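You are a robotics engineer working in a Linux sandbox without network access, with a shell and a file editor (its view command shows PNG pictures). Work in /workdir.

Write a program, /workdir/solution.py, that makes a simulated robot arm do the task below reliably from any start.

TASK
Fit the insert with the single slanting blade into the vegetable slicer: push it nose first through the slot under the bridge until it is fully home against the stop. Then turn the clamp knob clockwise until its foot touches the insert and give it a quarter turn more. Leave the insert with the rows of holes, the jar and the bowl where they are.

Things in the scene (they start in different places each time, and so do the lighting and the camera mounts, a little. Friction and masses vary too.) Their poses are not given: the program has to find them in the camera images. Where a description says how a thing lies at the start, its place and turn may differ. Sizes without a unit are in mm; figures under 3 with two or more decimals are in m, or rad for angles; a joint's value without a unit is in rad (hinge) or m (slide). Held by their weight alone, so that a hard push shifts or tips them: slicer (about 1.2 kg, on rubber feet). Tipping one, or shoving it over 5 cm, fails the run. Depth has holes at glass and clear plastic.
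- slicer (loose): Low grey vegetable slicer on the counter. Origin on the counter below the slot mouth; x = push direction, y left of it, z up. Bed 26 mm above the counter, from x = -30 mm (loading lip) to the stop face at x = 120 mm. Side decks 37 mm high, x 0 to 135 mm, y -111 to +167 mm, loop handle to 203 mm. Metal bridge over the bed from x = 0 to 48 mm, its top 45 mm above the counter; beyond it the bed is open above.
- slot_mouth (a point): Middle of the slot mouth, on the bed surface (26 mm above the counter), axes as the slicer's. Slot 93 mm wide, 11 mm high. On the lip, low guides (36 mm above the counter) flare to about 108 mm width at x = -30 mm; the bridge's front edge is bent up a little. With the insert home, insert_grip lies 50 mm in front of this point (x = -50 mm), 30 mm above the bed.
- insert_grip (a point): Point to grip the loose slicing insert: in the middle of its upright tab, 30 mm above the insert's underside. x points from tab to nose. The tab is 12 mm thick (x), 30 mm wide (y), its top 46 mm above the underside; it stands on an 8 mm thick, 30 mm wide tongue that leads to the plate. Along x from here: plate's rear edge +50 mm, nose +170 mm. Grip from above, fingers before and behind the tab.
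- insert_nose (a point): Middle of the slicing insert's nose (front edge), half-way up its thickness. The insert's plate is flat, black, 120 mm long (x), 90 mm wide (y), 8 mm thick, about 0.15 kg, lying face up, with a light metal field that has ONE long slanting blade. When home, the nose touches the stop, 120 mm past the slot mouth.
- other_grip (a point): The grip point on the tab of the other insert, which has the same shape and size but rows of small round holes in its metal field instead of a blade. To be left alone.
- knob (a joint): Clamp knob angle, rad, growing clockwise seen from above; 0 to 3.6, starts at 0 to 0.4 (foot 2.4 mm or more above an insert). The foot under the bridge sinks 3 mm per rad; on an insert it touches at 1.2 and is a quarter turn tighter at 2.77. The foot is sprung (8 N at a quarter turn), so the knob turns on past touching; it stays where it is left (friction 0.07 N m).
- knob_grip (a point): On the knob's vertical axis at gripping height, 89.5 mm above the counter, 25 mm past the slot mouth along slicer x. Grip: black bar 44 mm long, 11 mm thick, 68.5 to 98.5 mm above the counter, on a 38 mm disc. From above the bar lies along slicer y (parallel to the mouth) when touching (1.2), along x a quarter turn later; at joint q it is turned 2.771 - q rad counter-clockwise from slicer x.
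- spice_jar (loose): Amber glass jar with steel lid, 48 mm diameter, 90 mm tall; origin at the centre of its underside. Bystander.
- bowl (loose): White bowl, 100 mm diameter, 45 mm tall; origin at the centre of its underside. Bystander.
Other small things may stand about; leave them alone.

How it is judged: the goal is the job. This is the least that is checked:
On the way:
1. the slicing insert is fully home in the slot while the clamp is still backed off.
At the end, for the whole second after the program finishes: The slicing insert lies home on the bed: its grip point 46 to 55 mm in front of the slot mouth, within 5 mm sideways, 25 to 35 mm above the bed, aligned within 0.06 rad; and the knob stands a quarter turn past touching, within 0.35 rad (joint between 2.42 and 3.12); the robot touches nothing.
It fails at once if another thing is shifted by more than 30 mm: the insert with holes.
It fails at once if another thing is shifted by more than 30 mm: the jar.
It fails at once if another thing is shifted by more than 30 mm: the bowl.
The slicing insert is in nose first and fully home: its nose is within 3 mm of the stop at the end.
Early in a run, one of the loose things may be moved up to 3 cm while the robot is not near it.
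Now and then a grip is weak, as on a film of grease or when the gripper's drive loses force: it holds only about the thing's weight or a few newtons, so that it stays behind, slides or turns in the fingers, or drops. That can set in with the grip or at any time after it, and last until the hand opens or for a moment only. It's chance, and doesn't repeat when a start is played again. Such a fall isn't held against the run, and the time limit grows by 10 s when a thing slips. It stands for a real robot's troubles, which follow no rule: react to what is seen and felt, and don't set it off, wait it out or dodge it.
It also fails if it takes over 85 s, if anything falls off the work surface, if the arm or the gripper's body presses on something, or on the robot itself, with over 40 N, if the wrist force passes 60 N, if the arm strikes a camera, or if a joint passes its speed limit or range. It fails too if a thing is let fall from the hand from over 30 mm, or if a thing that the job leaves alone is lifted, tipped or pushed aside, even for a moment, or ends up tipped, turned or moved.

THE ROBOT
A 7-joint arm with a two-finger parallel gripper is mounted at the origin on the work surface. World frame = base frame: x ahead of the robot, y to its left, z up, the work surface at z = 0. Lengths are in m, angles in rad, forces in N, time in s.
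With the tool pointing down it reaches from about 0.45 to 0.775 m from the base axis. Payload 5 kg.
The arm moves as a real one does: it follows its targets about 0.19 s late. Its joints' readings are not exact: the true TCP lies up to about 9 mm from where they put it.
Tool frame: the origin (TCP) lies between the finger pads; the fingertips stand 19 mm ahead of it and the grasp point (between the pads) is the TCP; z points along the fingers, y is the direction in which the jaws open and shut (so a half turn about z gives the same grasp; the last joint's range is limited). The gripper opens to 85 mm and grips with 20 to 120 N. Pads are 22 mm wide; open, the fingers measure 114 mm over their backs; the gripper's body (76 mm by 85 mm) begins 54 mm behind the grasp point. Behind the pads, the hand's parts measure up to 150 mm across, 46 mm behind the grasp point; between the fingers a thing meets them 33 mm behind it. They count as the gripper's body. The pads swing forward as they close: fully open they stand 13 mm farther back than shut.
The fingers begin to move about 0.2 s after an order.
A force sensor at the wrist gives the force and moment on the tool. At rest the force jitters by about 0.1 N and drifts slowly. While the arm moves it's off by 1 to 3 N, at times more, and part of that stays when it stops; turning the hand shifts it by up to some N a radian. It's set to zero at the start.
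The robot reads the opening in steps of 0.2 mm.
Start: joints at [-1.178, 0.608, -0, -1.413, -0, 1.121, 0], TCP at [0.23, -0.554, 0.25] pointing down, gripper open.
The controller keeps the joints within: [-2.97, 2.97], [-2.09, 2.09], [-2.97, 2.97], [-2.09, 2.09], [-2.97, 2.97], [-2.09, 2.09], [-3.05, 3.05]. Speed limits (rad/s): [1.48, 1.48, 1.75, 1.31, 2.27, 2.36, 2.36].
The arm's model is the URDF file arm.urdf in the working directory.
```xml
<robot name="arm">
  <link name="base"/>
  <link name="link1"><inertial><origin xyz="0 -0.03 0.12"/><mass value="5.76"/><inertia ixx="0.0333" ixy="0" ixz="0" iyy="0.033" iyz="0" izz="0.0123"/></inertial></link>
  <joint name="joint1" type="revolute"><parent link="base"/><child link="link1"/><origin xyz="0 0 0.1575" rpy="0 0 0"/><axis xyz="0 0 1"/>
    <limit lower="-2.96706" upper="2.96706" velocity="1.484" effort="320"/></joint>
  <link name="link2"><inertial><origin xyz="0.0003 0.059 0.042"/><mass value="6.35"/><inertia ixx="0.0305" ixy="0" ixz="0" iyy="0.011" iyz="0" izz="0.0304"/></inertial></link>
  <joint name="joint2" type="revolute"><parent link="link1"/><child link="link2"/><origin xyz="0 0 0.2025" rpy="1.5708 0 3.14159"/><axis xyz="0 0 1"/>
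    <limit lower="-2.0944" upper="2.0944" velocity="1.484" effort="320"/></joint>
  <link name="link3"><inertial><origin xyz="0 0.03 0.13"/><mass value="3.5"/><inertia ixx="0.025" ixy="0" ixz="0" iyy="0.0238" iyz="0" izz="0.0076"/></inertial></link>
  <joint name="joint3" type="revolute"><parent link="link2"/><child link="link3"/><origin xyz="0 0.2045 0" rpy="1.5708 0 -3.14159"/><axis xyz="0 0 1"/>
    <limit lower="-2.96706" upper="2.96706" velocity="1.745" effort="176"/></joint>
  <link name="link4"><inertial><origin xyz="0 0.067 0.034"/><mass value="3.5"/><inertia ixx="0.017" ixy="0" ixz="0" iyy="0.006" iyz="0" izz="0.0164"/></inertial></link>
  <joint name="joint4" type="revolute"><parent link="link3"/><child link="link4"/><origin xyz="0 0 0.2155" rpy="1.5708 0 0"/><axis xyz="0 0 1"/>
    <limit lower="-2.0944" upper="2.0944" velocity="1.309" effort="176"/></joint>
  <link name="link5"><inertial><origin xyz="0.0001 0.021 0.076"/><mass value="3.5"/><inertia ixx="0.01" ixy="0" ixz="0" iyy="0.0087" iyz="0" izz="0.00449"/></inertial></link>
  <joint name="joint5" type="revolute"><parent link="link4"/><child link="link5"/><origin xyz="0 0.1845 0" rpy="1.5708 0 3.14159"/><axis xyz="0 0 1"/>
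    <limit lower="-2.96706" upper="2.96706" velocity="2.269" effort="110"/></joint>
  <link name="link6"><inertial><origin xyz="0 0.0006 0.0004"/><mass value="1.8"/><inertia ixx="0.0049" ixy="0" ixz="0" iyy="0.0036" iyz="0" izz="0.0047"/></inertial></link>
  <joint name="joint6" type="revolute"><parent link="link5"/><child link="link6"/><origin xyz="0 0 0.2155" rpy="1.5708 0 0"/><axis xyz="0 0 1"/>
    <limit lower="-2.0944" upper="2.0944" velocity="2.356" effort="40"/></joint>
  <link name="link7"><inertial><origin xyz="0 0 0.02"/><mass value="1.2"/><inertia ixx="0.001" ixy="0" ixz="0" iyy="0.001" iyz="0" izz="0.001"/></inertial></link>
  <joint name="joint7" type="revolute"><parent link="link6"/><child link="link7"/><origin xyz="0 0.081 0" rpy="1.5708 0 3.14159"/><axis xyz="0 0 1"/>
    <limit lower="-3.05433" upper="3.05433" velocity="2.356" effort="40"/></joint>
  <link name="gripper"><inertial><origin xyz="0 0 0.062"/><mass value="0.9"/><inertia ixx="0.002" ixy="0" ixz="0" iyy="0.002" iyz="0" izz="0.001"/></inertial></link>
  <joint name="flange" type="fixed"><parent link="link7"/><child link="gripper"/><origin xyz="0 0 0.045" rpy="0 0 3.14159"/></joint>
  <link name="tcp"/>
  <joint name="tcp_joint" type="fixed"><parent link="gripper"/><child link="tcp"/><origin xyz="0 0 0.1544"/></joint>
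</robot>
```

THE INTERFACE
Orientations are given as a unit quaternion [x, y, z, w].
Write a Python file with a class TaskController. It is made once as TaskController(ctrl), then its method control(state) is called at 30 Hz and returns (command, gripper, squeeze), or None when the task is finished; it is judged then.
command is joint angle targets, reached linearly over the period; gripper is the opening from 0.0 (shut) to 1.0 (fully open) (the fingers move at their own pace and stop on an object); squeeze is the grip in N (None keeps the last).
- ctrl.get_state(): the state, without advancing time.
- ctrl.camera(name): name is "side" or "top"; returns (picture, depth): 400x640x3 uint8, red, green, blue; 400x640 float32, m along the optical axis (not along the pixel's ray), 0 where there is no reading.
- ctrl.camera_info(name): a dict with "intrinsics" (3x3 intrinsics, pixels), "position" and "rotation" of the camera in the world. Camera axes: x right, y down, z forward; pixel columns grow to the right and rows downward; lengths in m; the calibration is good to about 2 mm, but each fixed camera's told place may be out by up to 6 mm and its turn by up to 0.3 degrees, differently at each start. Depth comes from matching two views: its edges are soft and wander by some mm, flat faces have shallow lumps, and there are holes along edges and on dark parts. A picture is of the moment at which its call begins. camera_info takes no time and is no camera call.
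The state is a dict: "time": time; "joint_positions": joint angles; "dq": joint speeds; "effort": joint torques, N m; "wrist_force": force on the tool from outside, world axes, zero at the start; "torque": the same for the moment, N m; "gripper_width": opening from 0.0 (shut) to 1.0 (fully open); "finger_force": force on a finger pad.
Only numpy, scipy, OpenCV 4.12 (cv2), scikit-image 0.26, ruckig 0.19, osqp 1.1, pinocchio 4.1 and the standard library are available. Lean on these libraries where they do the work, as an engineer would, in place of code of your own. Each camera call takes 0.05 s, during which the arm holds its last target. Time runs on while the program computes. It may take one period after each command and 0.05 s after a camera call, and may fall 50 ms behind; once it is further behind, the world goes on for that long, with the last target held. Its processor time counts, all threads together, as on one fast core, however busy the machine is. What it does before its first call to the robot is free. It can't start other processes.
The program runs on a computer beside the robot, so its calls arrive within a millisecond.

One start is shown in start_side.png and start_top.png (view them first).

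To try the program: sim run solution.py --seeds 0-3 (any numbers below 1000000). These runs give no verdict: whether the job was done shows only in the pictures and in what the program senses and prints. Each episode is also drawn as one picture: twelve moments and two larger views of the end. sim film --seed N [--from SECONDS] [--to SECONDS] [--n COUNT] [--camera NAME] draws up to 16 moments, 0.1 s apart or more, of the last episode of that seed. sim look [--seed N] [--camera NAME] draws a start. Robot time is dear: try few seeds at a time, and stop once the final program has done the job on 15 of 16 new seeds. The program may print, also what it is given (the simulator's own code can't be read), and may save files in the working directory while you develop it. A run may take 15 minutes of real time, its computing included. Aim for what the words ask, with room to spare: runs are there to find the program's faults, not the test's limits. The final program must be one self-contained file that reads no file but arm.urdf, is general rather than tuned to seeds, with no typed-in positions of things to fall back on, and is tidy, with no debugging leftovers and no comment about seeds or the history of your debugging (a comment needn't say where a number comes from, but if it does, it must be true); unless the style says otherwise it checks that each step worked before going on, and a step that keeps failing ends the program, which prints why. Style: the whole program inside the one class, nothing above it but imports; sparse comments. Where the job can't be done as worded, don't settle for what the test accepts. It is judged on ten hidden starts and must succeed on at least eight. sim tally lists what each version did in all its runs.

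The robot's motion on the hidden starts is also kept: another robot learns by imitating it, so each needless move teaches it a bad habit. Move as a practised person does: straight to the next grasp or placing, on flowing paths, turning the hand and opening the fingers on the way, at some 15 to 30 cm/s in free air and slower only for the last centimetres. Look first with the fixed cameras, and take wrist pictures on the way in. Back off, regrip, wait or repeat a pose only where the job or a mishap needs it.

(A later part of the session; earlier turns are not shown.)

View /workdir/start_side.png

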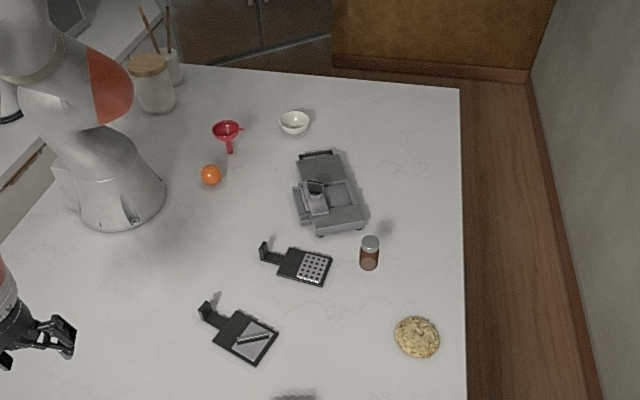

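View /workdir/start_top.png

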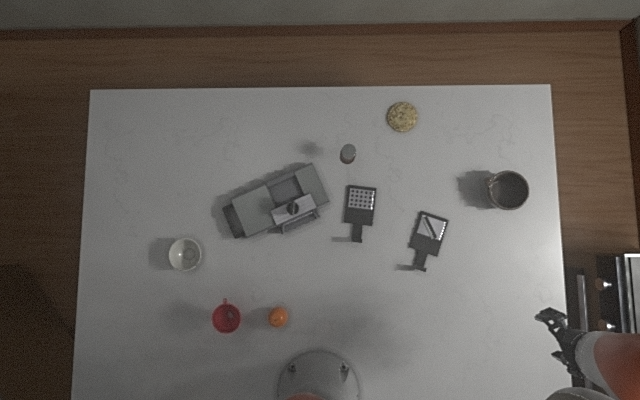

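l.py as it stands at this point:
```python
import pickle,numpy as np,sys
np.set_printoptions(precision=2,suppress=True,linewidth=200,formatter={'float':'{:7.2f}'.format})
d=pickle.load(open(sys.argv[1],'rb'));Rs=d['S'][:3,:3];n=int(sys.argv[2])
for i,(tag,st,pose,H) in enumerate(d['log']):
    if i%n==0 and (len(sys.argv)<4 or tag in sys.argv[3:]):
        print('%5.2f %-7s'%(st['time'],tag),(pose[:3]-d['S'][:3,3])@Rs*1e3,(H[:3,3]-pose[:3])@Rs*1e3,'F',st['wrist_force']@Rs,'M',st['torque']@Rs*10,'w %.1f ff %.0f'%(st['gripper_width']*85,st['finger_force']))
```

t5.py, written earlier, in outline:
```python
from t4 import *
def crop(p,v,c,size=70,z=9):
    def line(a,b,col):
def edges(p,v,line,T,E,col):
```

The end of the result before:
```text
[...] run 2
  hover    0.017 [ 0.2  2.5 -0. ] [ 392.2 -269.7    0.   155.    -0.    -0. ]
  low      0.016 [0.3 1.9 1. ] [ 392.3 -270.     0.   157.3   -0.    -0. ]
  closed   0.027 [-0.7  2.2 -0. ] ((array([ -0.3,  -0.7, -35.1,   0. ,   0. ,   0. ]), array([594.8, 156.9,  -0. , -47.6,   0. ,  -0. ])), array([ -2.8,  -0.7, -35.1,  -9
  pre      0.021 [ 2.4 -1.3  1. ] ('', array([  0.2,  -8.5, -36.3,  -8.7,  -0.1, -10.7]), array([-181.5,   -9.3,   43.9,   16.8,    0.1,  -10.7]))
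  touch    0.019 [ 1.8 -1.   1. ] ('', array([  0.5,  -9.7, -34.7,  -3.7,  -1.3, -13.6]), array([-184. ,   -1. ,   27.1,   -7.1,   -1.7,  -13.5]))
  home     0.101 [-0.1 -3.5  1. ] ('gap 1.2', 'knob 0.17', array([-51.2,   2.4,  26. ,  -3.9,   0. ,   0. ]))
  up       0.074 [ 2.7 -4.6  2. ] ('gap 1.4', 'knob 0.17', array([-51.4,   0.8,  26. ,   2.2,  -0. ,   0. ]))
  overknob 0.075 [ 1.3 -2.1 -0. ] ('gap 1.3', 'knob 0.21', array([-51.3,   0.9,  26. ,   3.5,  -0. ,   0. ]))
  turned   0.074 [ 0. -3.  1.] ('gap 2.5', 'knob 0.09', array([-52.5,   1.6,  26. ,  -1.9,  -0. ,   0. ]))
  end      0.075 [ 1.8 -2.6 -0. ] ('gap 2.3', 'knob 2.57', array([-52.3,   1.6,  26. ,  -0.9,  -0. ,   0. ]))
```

```bash
cd /workdir; sim run dev.py --seeds 0-3
```

```text
seed 0: ran (30.07 s, 0.06 s of it while the program computed)
  peaks (forces smoothed over 0.04 s; joint_speed as a share of its limit): {'wrist_N': 14.9, 'joint_speed': 0.79}
  printed:
      [0.16] slicer 2 [-0.1 -0.2 -0.   1.6  0.  -0. ]
      [0.16] knob 0.12
      [2.19] hand [-0.4  4.  -2. ]
      [2.19] insert [ 392.5 -270.1    0.   156.8   -0.    -0. ] moved [ 0.3 -0.3  0.   5.2 -0.  -0. ]
      [3.36] slicer 2 [-0.   0.  -0.  -0.6  0.  -0. ]
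      [4.44] held [  0.3   4.2 -37.2   0.   -0.    0. ] -> [ -2.2   4.  -38.3 -12.3   0.3  -6.5]
      [6.38] slicer 2 [-0.  -0.  -0.  -0.1  0.  -0. ]
      [6.38] held [  0.3   4.2 -37.2   0.   -0.    0. ] -> [  0.   -3.3 -38.1 -15.4  -0.1  -8.8]
      [6.38] hand [ 2.3 -0.8  1. ]
      [10.32] slicer 1 [ 0.7 -0.5  0.   1.1 -0.   0. ]
      [10.32] gap 1.2 [-51.2   1.5  26.    4.5  -0.    0. ] kin [-49.6   0.8  27.8   0.2   0.8  -0.1]
      [11.97] hand [ 0.7 -3.2 -0. ]
      [11.97] slicer 1 [ 0.3 -0.2  0.   1.9 -0.   0. ]
      [11.97] gap 1.3 [-51.3   0.8  26.    7.1  -0.    0. ] kin None
      [16.96] slicer 1 [-1.7 -2.7  0.   4.2 -0.   0. ]
      [16.96] gap 1.3 [-51.3   1.1  26.    4.8  -0.    0. ] kin None
      [16.96] knob 3.24
    16.9 s: the knob stands at 3.24 rad
      [17.04] hand [ 1.8 -4.2  1. ]
      [17.04] slicer 1 [ 0.  -0.   0.   0.4 -0.   0. ]
      [17.04] gap 1.3 [-51.3   0.7  26.    7.   -0.    0. ] kin None
      [17.04] knob 2.64
      [20.02] slicer 1 [ 0.7 -1.9  0.   7.  -0.   0. ]
      [20.02] gap 1.2 [-51.2   0.7  26.    4.3  -0.    0. ] kin None
      [20.02] knob 3.32
    20.0 s: the knob stands at 3.32 rad
      [20.11] hand [-0.9 -2.8 -0. ]
      [20.11] slicer 1 [-0.1 -0.1  0.   0.1 -0.   0. ]
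      [20.11] gap 1.2 [-51.2   1.   26.    3.4  -0.    0. ] kin None
      [20.11] knob 3.32
      [23.56] slicer 1 [-1.7 -2.7  0.   3.5 -0.   0. ]
      [23.56] gap 1.1 [-51.1   0.2  26.    9.6  -0.    0. ] kin None
      [23.56] knob 3.29
    23.5 s: the knob stands at 3.29 rad
      [23.64] hand [ 1.  -3.3  1. ]
      [23.64] slicer 1 [ 0.  -0.3  0.   0.4 -0.   0. ]
      [23.64] gap 1.2 [-51.2   0.4  26.    9.8  -0.    0. ] kin None
      [23.64] knob 2.65
      [26.59] slicer 1 [ 0.7 -2.9  0.  10.1 -0.   0. ]
      [26.59] gap 1.0 [-51.    0.2  26.    7.7  -0.    0. ] kin None
      [26.59] knob 3.35
    26.5 s: the knob stands at 3.35 rad
      [26.68] hand [-0.6 -4.9  2. ]
      [26.68] slicer 1 [-0.  -0.1  0.  -0.  -0.   0. ]
      [26.68] gap 0.9 [-50.9   0.   26.   10.1  -0.    0. ] kin None
      [26.68] knob 3.35
    Stopped the knob stands at 3.35 rad (gave up after 4 tries)
      [26.68] END
      [28.77] CHECK insert [-49.9   1.4  26.  -17.   -0.    0. ] q 0.90 knob(depth) 2.94 slicer moved [ -0.1 -10.8   0.   26.3  -0.    0. ]
      log d/r4322_-82.pkl
seed 1: ran (26.6 s, 0.07 s of it while the program computed)
  peaks (forces smoothed over 0.04 s; joint_speed as a share of its limit): {'wrist_N': 18.25, 'joint_speed': 0.79}
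  printed:
      [0.17] slicer 2 [-0.  -0.2 -0.  -0.   0.  -0. ]
      [0.17] knob 0.04
      [2.17] hand [-8.8  2.  -1. ]
      [2.17] insert [ 503.1 -292.7   -0.   126.6    0.    -0. ] moved [ 0.1 -0.3 -0.   3.   0.  -0. ]
      [3.37] slicer 2 [-0.   0.  -0.  -0.5  0.  -0. ]
      [4.48] held [ -8.4   3.2 -36.2  -0.    0.   -0. ] -> [ -8.4   3.2 -37.2  -7.5   0.5  -5.9]
      [5.82] slicer 2 [-0.  -0.  -0.  -1.2  0.  -0. ]
      [5.82] held [ -8.4   3.2 -36.2  -0.    0.   -0. ] -> [ -7.6   3.  -35.6 -13.6  -0.6  -4.4]
      [5.82] hand [-8.4  1.2  2. ]
      [9.83] slicer 1 [ 0.9 -0.2 -0.   1.4  0.  -0. ]
      [9.83] gap -0.9 [-49.1   2.2  26.   12.5   0.    0. ] kin [-48.5   1.7  28.9  -0.    1.1   0.3]
      [11.48] hand [-7.1  0.7  2. ]
      [11.48] slicer 1 [ 0.2  0.   0.   0.6 -0.  -0. ]
      [11.48] gap -0.6 [-49.4   0.6  26.   19.9  -0.    0. ] kin None
      [16.60] slicer 1 [-0.7 -2.5  0.   7.6 -0.  -0. ]
      [16.60] gap -0.6 [-49.4   1.3  26.   11.6  -0.    0. ] kin None
      [16.60] knob 2.32
    16.6 s: the knob stands at 2.32 rad
      [16.68] hand [-8.   2.2  1. ]
      [16.68] slicer 1 [-0.1 -0.   0.  -0.3 -0.  -0. ]
      [16.68] gap -0.7 [-49.3   1.3  26.   12.   -0.    0. ] kin None
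      [16.68] knob 2.32
      [19.90] slicer 1 [ 2.3 -3.1 -0.  12.7  0.  -0. ]
      [19.90] gap -0.4 [-49.6   0.9  26.   17.3  -0.    0. ] kin None
      [19.90] knob 2.35
    19.9 s: the knob stands at 2.35 rad
      [19.98] hand [-9.   1.1  1. ]
      [19.98] slicer 1 [ 0.   0.1 -0.   0.6  0.   0. ]
      [19.98] gap -0.3 [-49.7   0.7  26.   17.7  -0.    0. ] kin None
      [19.98] knob 2.35
      [23.20] slicer 1 [ 2.  -3.3  0.  12.1 -0.   0. ]
      [23.20] gap -0.6 [-49.4   1.   26.   13.1  -0.    0. ] kin None
      [23.20] knob 2.43
    Done: the insert is home and the clamp is tight.
      [23.20] END
      [25.30] CHECK insert [-50.5  -0.3  26.    2.   -0.    0. ] q 1.00 knob(depth) 2.81 slicer moved [ 4.8 -9.1  0.  36.  -0.   0. ]
      log d/r4147_24.pkl
seed 2: stopped at 24.27 s: the force at the wrist passed 60 N (24.27 s, 0.07 s of it while the program computed)
  peaks (forces smoothed over 0.04 s; joint_speed as a share of its limit): {'wrist_N': 61.68, 'joint_speed': 0.78}
  printed:
      [0.17] slicer 2 [-0.   0.1 -0.  -1.7  0.  -0. ]
      [0.17] knob 0.28
      [2.30] hand [-1.3  0.4 -1. ]
      [2.30] insert [ 467.4 -230.6    0.  -446.7   -0.    -0. ] moved [-0.2  1.4  0.  -0.7 -0.  -0. ]
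      [3.43] slicer 2 [ 9.2 27.4  0.  -0.5 -0.   0. ]
      [4.52] held [ -1.4  -0.3 -36.2  -0.    0.   -0. ] -> [ -3.1  -0.5 -37.5  -6.5   0.7  -8.1]
      [6.42] slicer 2 [-0.  -0.   0.  -1.2 -0.   0. ]
      [6.42] held [ -1.4  -0.3 -36.2  -0.    0.   -0. ] -> [ -1.2  -3.8 -37.4 -12.1   0.7  -2.7]
      [6.42] hand [ 1.  -1.3  1. ]
      [10.30] slicer 1 [ 0.4 -0.3  0.   2.5 -0.   0. ]
      [10.30] gap 0.9 [-50.9   0.9  26.    0.3   0.    0. ] kin [-50.    0.   27.4   0.1   1.1  -0.2]
      [11.78] hand [-2.2 -2.6  1. ]
      [11.78] slicer 1 [ 0.4 -0.3  0.  -2.1 -0.   0. ]
      [11.78] gap 1.1 [-51.1   0.2  26.    5.9  -0.    0. ] kin None
      [16.63] slicer 1 [-0.2 -0.1  0.   2.2 -0.   0. ]
      [16.63] gap 1.3 [-51.3   0.8  26.   -1.7  -0.    0. ] kin None
      [16.63] knob 3.84
    16.6 s: the knob stands at 3.84 rad
      [16.72] hand [ 0. -2. -0.]
      [16.72] slicer 1 [ 0.   0.   0.  -0.5 -0.   0. ]
      [16.72] gap 1.3 [-51.3   0.7  26.   -0.6  -0.    0. ] kin None
      [16.72] knob 2.68
      [19.67] slicer 1 [ 0.5 -2.1  0.   7.4 -0.   0. ]
      [19.67] gap 1.4 [-51.4   0.1  26.    3.4  -0.    0. ] kin None
      [19.67] knob 4.16
    19.6 s: the knob stands at 4.16 rad
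      [19.75] hand [-1.3 -2.5  1. ]
      [19.75] slicer 1 [-0.  -0.4  0.   2.  -0.   0. ]
      [19.75] gap 1.4 [-51.4   0.7  26.    0.8  -0.    0. ] kin None
      [19.75] knob 2.96
      [22.77] slicer 1 [-0.2 -1.9  0.   2.5 -0.   0. ]
      [22.77] gap 1.4 [-51.4   0.5  26.    3.8  -0.    0. ] kin None
      [22.77] knob 4.25
    22.7 s: the knob stands at 4.25 rad
      [22.85] hand [ 0.1 -2.5  1. ]
      [22.85] slicer 1 [-0.1 -0.2  0.   2.  -0.   0. ]
      [22.85] gap 1.3 [-51.3   0.7  26.    1.8  -0.    0. ] kin None
      [22.85] knob 4.17
    24.2 s: the fingers landed on something
seed 3: stopped at 17.27 s: the force at the wrist passed 60 N (17.27 s, 0.07 s of it while the program computed)
  peaks (forces smoothed over 0.04 s; joint_speed as a share of its limit): {'wrist_N': 63.77, 'joint_speed': 0.77}
  printed:
      [0.17] slicer 2 [ 0.  -0.1 -0.  -1.  -0.  -0. ]
      [0.17] knob 0.44
      [2.30] hand [-4.6  1.5 -2. ]
      [2.30] insert [ 488.3 -243.1    0.  -405.5   -0.    -0. ] moved [-0.1  0.4  0.   1.5 -0.  -0. ]
      [3.47] slicer 2 [ 0.   0.  -0.   0.2 -0.  -0. ]
      [4.55] held [ -4.9  -0.5 -37.2  -0.    0.   -0. ] -> [ -5.7   0.4 -38.6 -11.    0.5  -7.4]
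      [5.92] slicer 2 [-0.1  0.1 -0.  -0.8 -0.  -0. ]
      [5.92] held [ -4.9  -0.5 -37.2  -0.    0.   -0. ] -> [ -4.3  -0.6 -37.6 -15.5   0.   -0.9]
      [5.92] hand [-3.1  0.6  1. ]
      [9.80] slicer 1 [ 0.4  0.2  0.  -3.6  0.   0. ]
      [9.80] gap 0.1 [-50.1   0.4  26.    5.9   0.   -0. ] kin [-49.6   0.4  28.7   0.2   0.8   0.1]
      [11.25] hand [-0.6 -0.5 -0. ]
      [11.25] slicer 1 [ 0.5 -2.4 -0.  -1.7  0.   0. ]
      [11.25] gap 0.3 [-50.3   1.4  26.   15.2   0.    0. ] kin None
      [16.00] slicer 1 [-3.5 -2.9  0.   5.   0.   0. ]
      [16.00] gap 0.8 [-50.8  -0.5  26.   19.7  -0.    0. ] kin None
      [16.00] knob 1.52
    15.9 s: the knob stands at 1.52 rad
      [16.08] hand [-2.4 -2.3  2. ]
      [16.08] slicer 1 [-0.4 -0.1 -0.  -1.2  0.   0. ]
      [16.08] gap 0.4 [-50.4  -0.6  26.   20.6  -0.    0. ] kin None
      [16.08] knob 1.64
    17.2 s: the fingers landed on something
seed 0 drawn, picture: /workdir/pics/film_19_0.png
seed 1 drawn, picture: /workdir/pics/film_19_1.png
seed 2 drawn, picture: /workdir/pics/film_19_2.png
seed 3 drawn, picture: /workdir/pics/film_19_3.png
4 run
```

```bash
cd /workdir; python l.py d/r4322_-82.pkl 4 | awk '$1>6 && $1<17.2'
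cat > t8.py <<'E'
from t5 import *
from types import SimpleNamespace as NS
def load(fn):
    d=pickle.load(open(fn,'rb'));p=TC(C(0))
    for n,(K,R,pp) in d['cams'].items(): p.cameras[n].R=R;p.cameras[n].p=pp
    p.slicer=d['S']
    return d,p,[(t,[NS(cam=p.cameras[n],grey=g.astype('f'),depth=z.astype('f'),hand=h) for n,g,z,h in v]) for t,v in d['pics']]
if __name__=='__main__':
  rows=[]
  for fn in sys.argv[1:]:
    d,p,pics=load(fn);r=[]
    for t,vs in pics:
        if t>15.5 and len(r)<2:
            v=vs[-1];c=p._apply(p.slicer,[.025,0,.08]);im,line=crop(p,v,c,50,9);knob(p,line,2.771)
            uv,z=p._project(v.cam,c);px=np.dstack(np.meshgrid(*[np.arange(450)/9]*2))+uv-25;zz=p._sample(v.depth,px,0)
            h=cv2.applyColorMap(np.clip((zz-z+.08)/.16*255,0,255).astype('uint8'),cv2.COLORMAP_TURBO);h[zz==0]=0;r.append(np.hstack([im,h]))
    rows.append(np.hstack(r))
  cv2.imwrite('a.png',np.vstack(rows))
E
python t8.py d/r4322_-82.pkl d/r4147_24.pkl
```

View /workdir/a.png

```text
 6.01 _carry  [-187.87  -27.74  101.68] [   1.51  -40.10    4.19] F [   0.20    1.03   -0.37] M [  -3.13    2.37    1.34] w 11.0 ff 58
 6.14 _carry  [-188.09  -13.73  101.68] [   0.84  -28.35    1.16] F [  -0.74    1.17   -1.08] M [  -3.08    2.82    1.43] w 11.0 ff 58
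 6.28 _carry  [-188.21   -6.48  101.68] [   0.44  -17.07    0.25] F [  -1.27    0.86   -1.26] M [  -3.16    2.78    1.37] w 11.0 ff 58
 6.51 _carry  [-188.20   -2.57  101.55] [  -0.01   -6.37    0.10] F [  -1.01    0.09   -1.16] M [  -3.82    3.12    1.28] w 11.0 ff 58
 6.64 _carry  [-188.11    1.13   97.54] [  -0.13   -6.07    4.01] F [  -0.20    0.04   -1.10] M [  -3.62    2.93    1.23] w 11.0 ff 58
 6.78 _carry  [-188.06    2.94   87.91] [  -0.09   -4.08   11.54] F [  -0.50   -0.01   -0.68] M [  -3.73    3.00    1.16] w 11.0 ff 58
 6.91 _carry  [-188.06    2.97   76.39] [  -0.04   -1.34   16.41] F [  -0.47    0.53    0.08] M [  -3.80    3.04    1.29] w 11.0 ff 58
 7.04 _carry  [-188.06    2.97   68.18] [  -0.00   -0.32   14.67] F [  -0.25   -0.19   -0.76] M [  -3.91    2.93    1.27] w 11.0 ff 58
 7.17 _slide  [-187.84    2.97   65.66] [  -0.26   -0.09    7.79] F [  -0.16    0.33   -0.25] M [  -3.93    2.98    1.23] w 11.0 ff 58
 7.31 _slide  [-184.84    2.97   65.61] [  -3.20   -0.10    2.34] F [   0.23   -0.43   -1.34] M [  -4.15    2.98    1.21] w 11.0 ff 58
 7.44 _slide  [-180.84    2.97   65.61] [  -5.60   -0.06    0.55] F [  -0.43   -0.14   -0.75] M [  -4.05    2.91    1.16] w 11.0 ff 58
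 7.58 _slide  [-176.84    2.97   65.61] [  -6.27   -0.02    0.10] F [   0.34    0.45   -0.81] M [  -3.78    2.94    1.29] w 11.0 ff 58
 7.71 _slide  [-172.84    2.97   65.61] [  -6.43   -0.02   -0.01] F [  -0.34    0.13   -0.47] M [  -3.98    2.59    1.22] w 11.0 ff 58
 7.84 _slide  [-168.84    2.97   65.61] [  -6.47   -0.01   -0.03] F [   0.30   -0.04   -0.26] M [  -3.80    2.54    1.32] w 11.0 ff 58
 7.97 _slide  [-164.82    2.97   65.61] [  -6.49   -0.01   -0.03] F [  -0.43   -0.27   -0.12] M [  -3.78    2.59    1.37] w 11.0 ff 58
 8.11 _slide  [-159.83    2.97   65.61] [  -7.47   -0.01   -0.04] F [   0.11    0.18   -0.06] M [  -3.72    2.49    1.16] w 11.0 ff 58
 8.24 _slide  [-152.94    2.97   65.61] [  -9.84   -0.00   -0.03] F [  -0.82   -0.16    0.54] M [  -3.74    2.61    1.37] w 11.0 ff 58
 8.38 _slide  [-143.46    2.97   65.61] [ -13.42    0.01   -0.03] F [  -0.75   -0.89    0.48] M [  -3.63    2.59    1.40] w 11.0 ff 58
 8.51 _slide  [-131.58    2.97   65.61] [ -17.27    0.03   -0.03] F [  -0.86    0.25    0.36] M [  -3.30    2.20    1.36] w 11.0 ff 58
 8.64 _slide  [-119.58    2.97   65.61] [ -18.78    0.07   -0.03] F [  -0.59   -1.29   -0.08] M [  -2.97    2.18    1.40] w 11.0 ff 58
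 8.78 _slide  [-107.58    2.97   65.61] [ -19.16    0.09   -0.03] F [   0.78    0.04    0.73] M [  -2.72    1.88    1.79] w 11.0 ff 59
 8.91 _slide  [ -95.58    2.97   65.61] [ -19.24    0.12   -0.02] F [  -0.82   -0.09    0.49] M [  -1.70    1.84    2.20] w 11.0 ff 59
 9.04 _slide  [ -83.58    2.97   65.65] [ -19.26    0.16   -0.06] F [  -1.07    0.54    1.90] M [  -0.57    2.02    2.41] w 11.0 ff 59
 9.18 _slide  [ -71.65    2.98   65.70] [ -19.20    0.20   -0.08] F [  -0.77    1.45    1.79] M [   1.20    2.26    2.72] w 11.0 ff 59
 9.31 _slide  [ -62.99    3.08   65.72] [ -15.95    0.17   -0.05] F [  -1.16    1.95    1.63] M [   2.96    2.55    3.29] w 11.0 ff 59
 9.44 _slide  [ -57.71    3.39   65.80] [ -10.98   -0.05   -0.09] F [  -1.74    3.02    2.66] M [   4.42    2.82    3.31] w 11.0 ff 59
 9.57 _slide  [ -54.49    3.68   65.84] [  -7.01   -0.18   -0.08] F [  -0.92    2.47    1.09] M [   2.97    2.59    2.60] w 11.0 ff 59
 9.71 _slide  [ -52.54    3.72   65.91] [  -4.35   -0.05   -0.09] F [  -0.82    0.78    1.61] M [   0.27    1.70    2.26] w 11.0 ff 59
 9.84 _slide  [ -51.27    3.72   65.94] [  -2.75    0.05   -0.07] F [  -0.58    0.56    1.67] M [  -0.89    1.58    1.78] w 11.0 ff 59
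 9.97 _slide  [ -50.07    3.72   65.97] [  -2.16    0.09   -0.06] F [  -1.05    0.70    1.35] M [  -0.99    1.95    2.01] w 11.0 ff 59
10.11 _slide  [ -48.87    3.72   65.98] [  -2.01    0.10   -0.03] F [  -1.03    1.00    1.47] M [  -0.66    1.99    1.81] w 11.0 ff 59
10.24 _slide  [ -49.55    3.74   66.08] [  -0.40    0.08   -0.18] F [  -5.05    0.87    2.90] M [  -1.14    8.50    1.41] w 11.0 ff 59
10.43 _release [ -49.55    3.74   66.08] [   0.23    0.12   -0.07] F [  -1.12    0.48    1.31] M [  -1.74    2.14    1.76] w 11.0 ff 59
10.56 _release [ -49.55    3.74   66.08] [   0.12    0.03   -0.00] F [   0.18   -0.00    1.15] M [  -3.80    1.18    1.20] w 14.7 ff 0
10.69 _cross_to_knob [ -49.55    3.74   68.32] [   0.02    0.00   -2.22] F [   0.33   -0.24    1.41] M [  -3.85    1.41    1.20] w 24.1 ff 0
10.82 _cross_to_knob [ -49.55    3.74   79.29] [  -0.05   -0.02  -12.09] F [  -0.26   -0.82    0.75] M [  -3.91    1.40    1.40] w 24.1 ff 0
10.96 _cross_to_knob [ -49.55    3.74   97.54] [  -0.09   -0.03  -23.76] F [   0.66   -0.58   -0.48] M [  -3.99    1.28    1.27] w 24.1 ff 0
11.09 _cross_to_knob [ -48.50    3.69  115.80] [  -1.04    0.05  -28.08] F [   0.53   -0.75    0.58] M [  -4.03    1.38    1.30] w 24.1 ff 0
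11.22 _cross_to_knob [ -42.72    3.42  126.77] [  -6.14    0.33  -21.70] F [  -0.73    0.33    1.12] M [  -3.95    1.62    1.25] w 24.1 ff 0
11.36 _cross_to_knob [ -31.19    2.87  129.00] [ -14.20    0.78   -9.72] F [  -1.45   -1.01    2.05] M [  -4.01    1.74    1.39] w 32.4 ff 0
11.49 _cross_to_knob [ -15.72    2.13  129.00] [ -21.36    1.13   -2.68] F [  -0.33   -0.26    0.17] M [  -4.12    1.39    1.25] w 34.0 ff 0
11.62 _cross_to_knob [   0.34    1.37  129.00] [ -24.54    1.29   -0.62] F [  -1.08   -0.48    2.12] M [  -4.14    1.06    1.31] w 34.0 ff 0
11.76 _cross_to_knob [  13.41    0.75  129.00] [ -22.41    1.19   -0.15] F [   0.35   -1.48    2.50] M [  -4.15    0.41    1.33] w 34.0 ff 0
11.89 _cross_to_knob [  21.07    0.39  129.00] [ -15.77    0.85    0.01] F [   0.06   -1.71    1.00] M [  -4.14   -0.48    1.15] w 34.0 ff 0
12.07 _clamp  [  23.77    0.94  127.06] [  -5.89   -0.38    1.91] F [   0.67    1.37   -1.08] M [  -4.01   -0.92    1.09] w 34.0 ff 0
12.21 _clamp  [  24.87    2.37  117.84] [  -2.96   -1.69   10.18] F [   0.39    0.74   -0.39] M [  -3.89   -0.95    1.06] w 34.0 ff 0
12.34 _clamp  [  25.02    2.58  104.48] [  -1.01   -0.88   18.00] F [   0.43    1.53    0.24] M [  -3.78   -0.90    1.12] w 34.0 ff 0
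12.47 _clamp  [  25.02    2.58   95.56] [  -0.21   -0.22   16.22] F [  -0.37    1.97    0.10] M [  -3.89   -0.86    1.10] w 34.0 ff 0
12.61 _clamp  [  25.02    2.58   94.00] [  -0.09   -0.06    7.27] F [   0.13    2.12   -1.22] M [  -3.82   -0.84    1.00] w 34.0 ff 0
12.74 _clamp  [  25.02    2.58   94.00] [  -0.09   -0.03    1.95] F [   0.25    1.05   -0.84] M [  -3.79   -0.96    0.84] w 34.0 ff 0
12.88 _clamp  [  25.02    2.58   94.00] [  -0.03   -0.01    0.46] F [   0.33    1.43   -0.66] M [  -3.96   -0.98    1.01] w 30.4 ff 0
13.01 _close_on [  25.02    2.58   94.00] [   0.29    0.40    0.28] F [   3.43    2.40    3.68] M [ -12.26    1.64    2.35] w 10.9 ff 12
13.14 _clamp  [  25.02    2.58   94.00] [   0.19    0.19    0.32] F [  -0.50    0.94    7.52] M [   0.16   -0.16    1.50] w 10.3 ff 43
13.28 _clamp  [  25.02    2.58   94.00] [   0.19    0.19    0.32] F [  -0.76    0.80    7.69] M [  -0.06    0.15    1.75] w 10.3 ff 43
13.41 _clamp  [  25.02    2.58   94.00] [   0.19    0.19    0.32] F [  -1.03    0.84    7.88] M [  -0.14    0.44    1.62] w 10.3 ff 43
13.54 _clamp  [  25.00    2.58   94.00] [   0.20    0.17    0.31] F [  -1.64    1.13    8.17] M [  -0.65    0.89    1.74] w 10.3 ff 43
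13.68 _clamp  [  24.98    2.57   94.00] [   0.19    0.13    0.31] F [  -1.76   -0.18    8.29] M [  -2.24    1.80    1.72] w 10.3 ff 43
13.81 _clamp  [  24.85    2.57   94.00] [   0.27    0.06    0.31] F [  -2.86   -1.33    9.81] M [  -4.04    3.34    1.95] w 10.3 ff 43
13.94 _clamp  [  24.52    2.50   94.00] [   0.48    0.03    0.30] F [  -3.78   -2.61    9.92] M [  -6.64    4.75    2.08] w 10.3 ff 43
14.07 _clamp  [  24.20    2.31   94.00] [   0.59    0.08    0.30] F [  -2.59   -2.59   10.52] M [  -8.56    3.94    2.29] w 10.3 ff 43
14.21 _clamp  [  24.06    2.11   94.00] [   0.47    0.10    0.30] F [  -2.30   -3.00   10.05] M [  -8.42    3.86    2.34] w 10.3 ff 43
14.34 _clamp  [  23.81    1.79   94.00] [   0.45    0.25    0.30] F [  -3.68   -3.01   10.86] M [  -7.84    6.91    2.36] w 10.3 ff 43
14.47 _clamp  [  23.36    1.61   94.00] [   0.56    0.33    0.29] F [  -5.08   -1.05   10.43] M [  -2.71   10.33    2.15] w 10.3 ff 43
14.61 _clamp  [  22.74    1.58   94.00] [   0.79    0.35    0.30] F [  -5.22    0.57   11.32] M [   3.23   10.34    2.11] w 10.3 ff 43
14.74 _clamp  [  22.26    1.72   94.00] [   0.85    0.36    0.32] F [  -3.99    3.27    9.09] M [   9.32    5.92    2.05] w 10.3 ff 43
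14.88 _clamp  [  22.14    2.36   94.00] [   0.60   -0.05    0.34] F [  -1.88    5.63    5.90] M [  13.90    1.01    1.86] w 10.3 ff 43
15.01 _clamp  [  22.11    2.91   94.00] [   0.41   -0.28    0.34] F [  -1.47    4.65    6.30] M [  11.14   -0.25    1.68] w 10.3 ff 43
15.14 _clamp  [  22.06    3.24   94.00] [   0.33   -0.27    0.34] F [  -2.27    3.04    7.80] M [   6.36    0.79    1.74] w 10.3 ff 43
15.28 _clamp  [  22.01    3.29   94.00] [   0.30   -0.05    0.33] F [  -1.32    1.20    7.72] M [   3.19    0.84    1.64] w 10.3 ff 43
15.41 _clamp  [  21.95    3.29   94.00] [   0.34    0.13    0.33] F [  -1.30    0.05    8.56] M [   3.50    0.12    1.57] w 10.3 ff 43
15.54 _clamp  [  21.95    3.29   94.00] [   0.33    0.24    0.34] F [  -1.00    0.96    7.36] M [   4.73   -1.62    1.55] w 10.3 ff 43
15.68 _clamp  [  21.95    3.30   94.00] [   0.33    0.28    0.34] F [   0.48    1.82    6.90] M [   6.06   -2.49    1.39] w 10.3 ff 43
15.81 _clamp  [  21.94    3.42   94.00] [   0.33    0.18    0.34] F [  -0.38    2.15    6.81] M [   6.01   -2.59    1.48] w 10.3 ff 43
15.94 _release [  21.94    3.49   94.00] [   0.32    0.15    0.34] F [  -0.79    1.98    6.99] M [   4.50   -2.22    1.56] w 10.3 ff 43
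16.07 _release [  21.94    3.49   94.00] [   0.32    0.17    0.34] F [  -0.86    0.93    7.46] M [   3.20   -1.96    1.53] w 10.3 ff 43
16.21 _clamp  [  21.94    3.49   94.06] [   0.04    0.02    0.02] F [  -0.66   -0.07   -0.02] M [  -0.74    2.15    0.58] w 18.6 ff 0
16.34 _clamp  [  21.94    3.49   99.02] [  -0.01   -0.01   -4.96] F [   0.02   -0.08    0.11] M [  -0.74    2.15    0.49] w 33.9 ff 0
16.48 _clamp  [  21.94    3.49  114.23] [  -0.09   -0.02  -17.68] F [  -0.16   -0.05   -0.92] M [  -0.62    2.03    0.43] w 34.0 ff 0
16.61 _clamp  [  21.94    3.49  133.32] [  -0.08   -0.02  -26.89] F [  -0.20   -0.13   -1.08] M [  -0.67    2.24    0.57] w 34.0 ff 0
16.74 _clamp  [  21.94    3.49  146.20] [   0.07    0.03  -23.56] F [  -0.17    0.80    0.10] M [  -0.64    2.21    0.63] w 34.0 ff 0
16.88 _clamp  [  21.94    3.49  149.00] [   0.19    0.05  -11.10] F [   0.77   -0.02    1.27] M [  -0.87    2.02    0.60] w 34.0 ff 0
17.11 _clamp  [  21.98    3.11  145.08] [   0.03    0.40    2.87] F [  -0.14    0.14    0.24] M [  -0.68    2.19    0.60] w 34.0 ff 0
```

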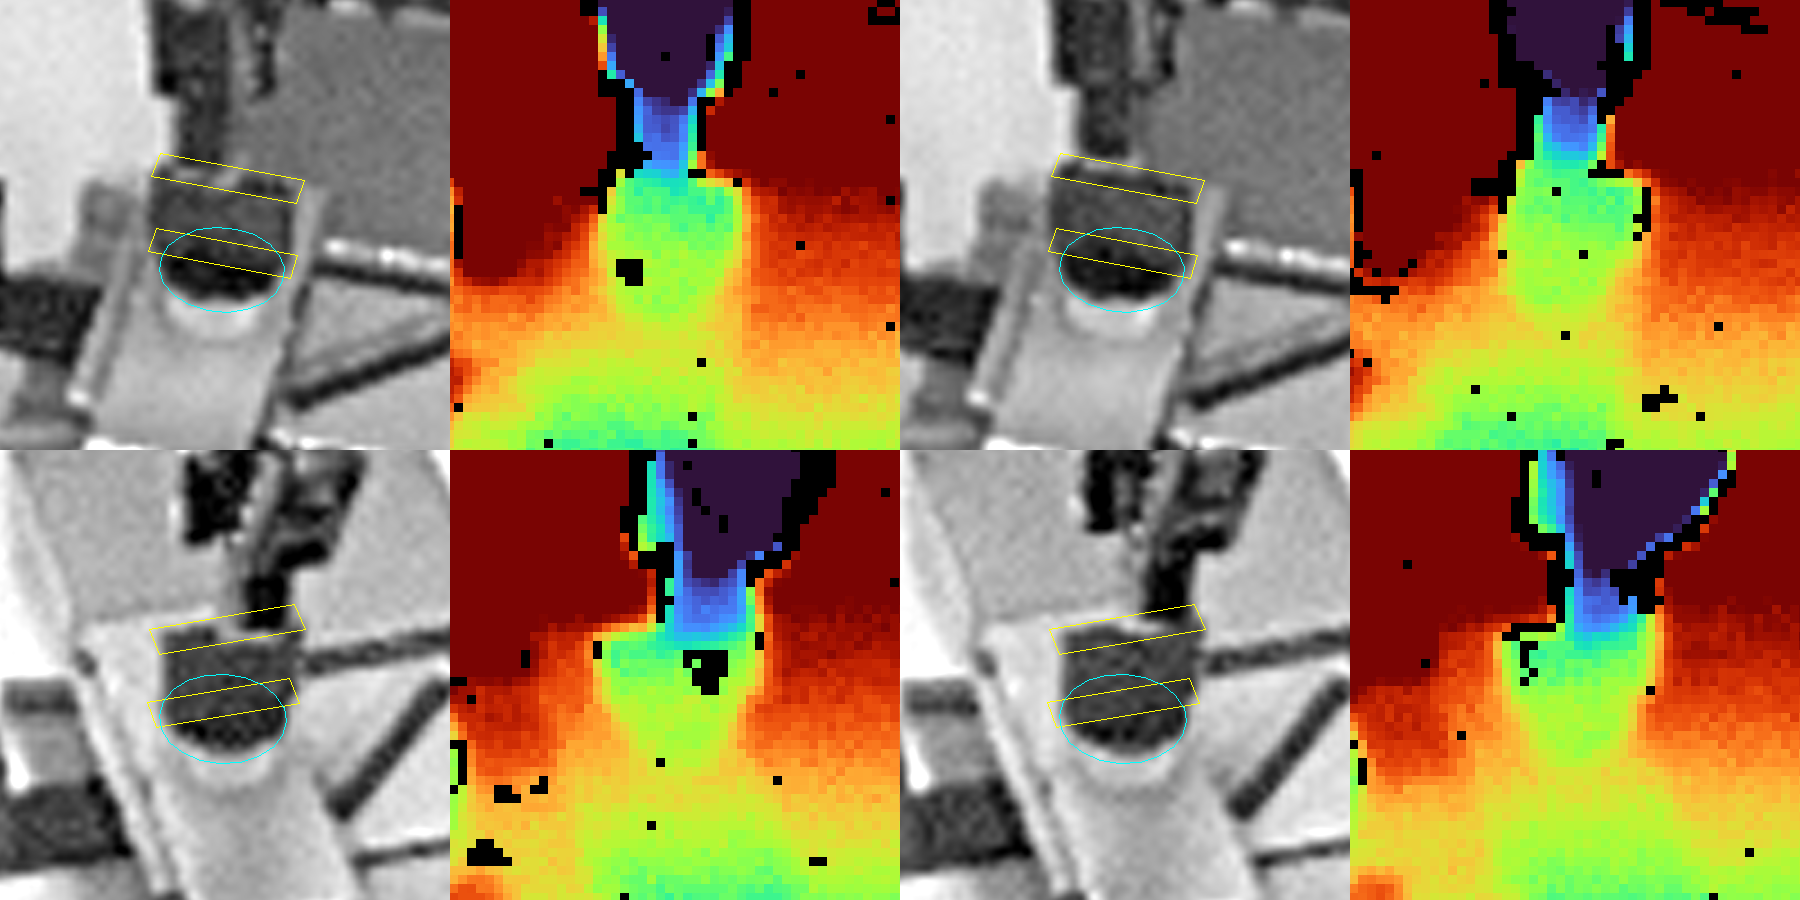

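```bash
cd /workdir; cat > t9.py <<'E'
from t8 import *
import glob
def show(p,vs,G0):
    for v in vs: v.carrier=v.hand
    for name,V,sig in (('old',vs,p.HELD),('pitch',vs,[.01,.01,.001,.005,.015,.05]),('pitch+z',vs,[.01,.01,.004,.02,.03,.05]),('top',vs[:1],[.01,.01,1e-5,1e-5,1e-5,.05]),('side',vs[1:],[.01,.01,1e-5,1e-5,1e-5,.05])):
        G,q=p._fit_edges(V,p.INSERT_EDGES,G0,np.array(sig));print('   %-8s'%name,f(G),'%.2f'%q,'nose',p._apply(G,[.17,0,0])*1e3)
for fn,g in (('d/r4322_-82.pkl',(0,-.002,-.0372)),('d/r4147_24.pkl',(-.008,.003,-.0362))):
    d,p,pics=load(fn)
    for t,vs in pics:
        if 5.5<t<7 and len(vs)==2: print(fn,t);show(p,vs,p._frame(*g))
for y,i in ((0,2),(1,1),(2,0)):
    c=C(i);p=TC(c);p._survey();d=pickle.load(open(f'd/y{y}.pkl','rb'))
    for k in('closed','pre'):
        c.pic=d['pics'][k];print(y,k);show(p,p._look(),p._frame(-.003,-.002,-.0352))
for i in range(12):
    c=C(i);p=TC(c);p._survey();r=[]
    for c.k in range(4):
        v=p._look()[0];pts=p._apply(np.linalg.inv(p.slicer),p._cloud(v,p.slicer[:3,3],.08));pts=pts[(pts[:,2]>.085)&(pts[:,2]<.11)&(np.hypot(pts[:,0]-.025,pts[:,1])<.035)];w=np.linalg.eigh(np.cov(pts[:,:2].T))[1][:,1]
        r.append('%.2f'%(2.771-np.pi-np.arctan(w[1]/w[0])))
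    print(i,'%.2f'%p.knob,r,len(pts))
E
python t9.py
```

```text
d/r4322_-82.pkl 6.275
   old      [  0.   -3.4 -38.  -15.9  -0.1  -8.8] 0.89 nose [170.   -6.1 -38. ]
   pitch    [  0.   -3.3 -38.1 -16.4  -0.6  -8.7] 0.89 nose [170.   -6.1 -38. ]
   pitch+z  [  0.   -2.8 -38.8 -20.2  -6.6 -21. ] 0.90 nose [170.   -6.3 -37.7]
   top      [  0.1  -2.9 -37.2 -20.    0.   -0. ] 0.76 nose [170.1  -6.3 -37.2]
   side     [  0.1  -4.2 -37.2 -16.3   0.   -0. ] 0.98 nose [170.1  -7.  -37.2]
d/r4147_24.pkl 5.7167
   old      [ -7.6   3.1 -35.6 -13.6  -0.6  -4.4] 0.82 nose [162.4   0.7 -35.5]
   pitch    [ -7.6   3.5 -36.2 -16.8  -6.5  -4.6] 0.82 nose [162.4   0.6 -35.1]
   pitch+z  [ -7.6   3.7 -36.5 -18.9 -10.2 -11.7] 0.83 nose [162.4   0.5 -34.8]
   top      [ -8.1   3.2 -36.2 -15.4   0.    0. ] 0.82 nose [161.9   0.6 -36.2]
   side     [ -7.1   3.5 -36.2 -10.3  -0.   -0. ] 0.82 nose [162.9   1.7 -36.2]
0 closed
   old      [ -3.3   0.5 -34.5  -6.5  -0.8  -3.8] 0.93 nose [166.7  -0.6 -34.3]
   pitch    [ -3.3   0.7 -35.2  -8.   -7.6  -3.7] 0.93 nose [166.7  -0.7 -33.9]
   pitch+z  [ -3.2   0.5 -35.1  -6.8  -7.5 -20.7] 0.93 nose [166.7  -0.7 -33.8]
   top      [ -3.2  -0.2 -35.2  -7.5  -0.    0. ] 0.91 nose [166.8  -1.5 -35.2]
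   side     [ -3.5   0.9 -35.2  -5.1   0.   -0. ] 0.95 nose [166.5  -0.  -35.2]
0 pre
   old      [ -1.5  -2.3 -36.3 -11.9   0.8  -2.6] 0.93 nose [168.4  -4.3 -36.4]
   pitch    [ -1.6  -2.7 -35.7  -8.    7.5  -2.6] 0.94 nose [168.4  -4.1 -36.9]
   pitch+z  [ -1.6  -2.6 -35.9  -9.    5.9  -6.5] 0.94 nose [168.4  -4.1 -36.9]
   top      [ -1.9  -3.  -35.2  -7.5   0.   -0. ] 0.86 nose [168.1  -4.2 -35.2]
   side     [ -1.2  -3.3 -35.2 -14.1   0.   -0. ] 0.98 nose [168.8  -5.7 -35.2]
1 closed
   old      [ -8.8   0.5 -35.3  -2.7   0.2  -3.6] 1.00 nose [161.2   0.  -35.4]
   pitch    [ -8.8   0.4 -35.1  -2.2   2.4  -3.6] 1.00 nose [161.2   0.1 -35.5]
   pitch+z  [ -8.8   0.4 -34.9  -2.    3.3 -11.3] 1.00 nose [161.2   0.  -35.5]
   top      [ -8.9   0.3 -35.2  -0.9   0.    0. ] 1.00 nose [161.1   0.1 -35.2]
   side     [ -8.7   0.5 -35.2  -3.5   0.   -0. ] 1.00 nose [161.3  -0.1 -35.2]
1 pre
   old      [ -6.8   0.1 -34.3 -15.2  -0.6  -5.8] 0.92 nose [163.2  -2.5 -34.2]
   pitch    [ -6.8   0.4 -34.9 -18.1  -6.3  -6.6] 0.93 nose [163.1  -2.7 -33.8]
   pitch+z  [ -7.   -0.3 -34.4 -14.2  -8.3 -25.6] 0.94 nose [163.   -2.7 -33. ]
   top      [ -6.1   0.  -35.2 -15.6  -0.   -0. ] 0.83 nose [163.9  -2.6 -35.2]
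   side     [ -6.9   0.8 -35.2 -13.3   0.   -0. ] 0.91 nose [163.1  -1.5 -35.2]
2 closed
   old      [ -2.8  -0.7 -35.1  -9.8  -0.8  -4.6] 0.94 nose [167.2  -2.4 -34.9]
   pitch    [ -2.7  -0.4 -35.8 -12.2  -8.1  -4.9] 0.94 nose [167.3  -2.5 -34.4]
   pitch+z  [ -2.6  -0.2 -36.5 -13.9 -15.  -14.2] 0.94 nose [167.3  -2.6 -34. ]
   top      [ -3.1   0.6 -35.2 -21.7  -0.   -0. ] 0.87 nose [166.8  -3.1 -35.2]
   side     [ -2.5  -1.  -35.2  -5.2   0.   -0. ] 0.99 nose [167.5  -1.8 -35.2]
2 pre
   old      [  0.1  -8.5 -36.3  -8.6   0.5  -7.5] 0.91 nose [170.1  -9.9 -36.3]
   pitch    [  0.1  -8.8 -35.7  -4.9   7.5  -7.6] 0.91 nose [170.1  -9.6 -37. ]
   pitch+z  [  0.1  -8.7 -36.   -4.4   5.4 -19.2] 0.90 nose [170.1  -9.5 -36.9]
   top      [ -0.4  -9.8 -35.2   6.2   0.   -0. ] 0.69 nose [169.6  -8.8 -35.2]
   side     [  0.6  -9.2 -35.2 -13.    0.   -0. ] 0.96 nose [170.6 -11.4 -35.2]
0 0.12 ['0.19', '0.18', '0.13', '0.27'] 53
1 0.08 ['0.10', '0.11', '0.12', '0.20'] 46
2 0.28 ['0.16', '0.07', '0.24', '0.20'] 57
3 0.12 ['0.01', '0.07', '0.08', '0.05'] 35
4 0.40 ['0.33', '0.33', '0.50', '0.37'] 44
5 0.40 ['0.36', '0.41', '0.46', '0.41'] 47
6 0.00 ['-0.09', '-0.00', '0.02', '0.00'] 52
7 0.12 ['0.08', '0.07', '0.09', '-0.01'] 52
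8 0.04 ['-0.10', '0.06', '-0.12', '0.04'] 47
9 0.24 ['0.26', '0.19', '0.34', '0.26'] 48
10 0.40 ['0.28', '0.30', '0.26', '0.31'] 49
11 0.12 ['0.08', '0.05', '0.14', '0.15'] 44
```

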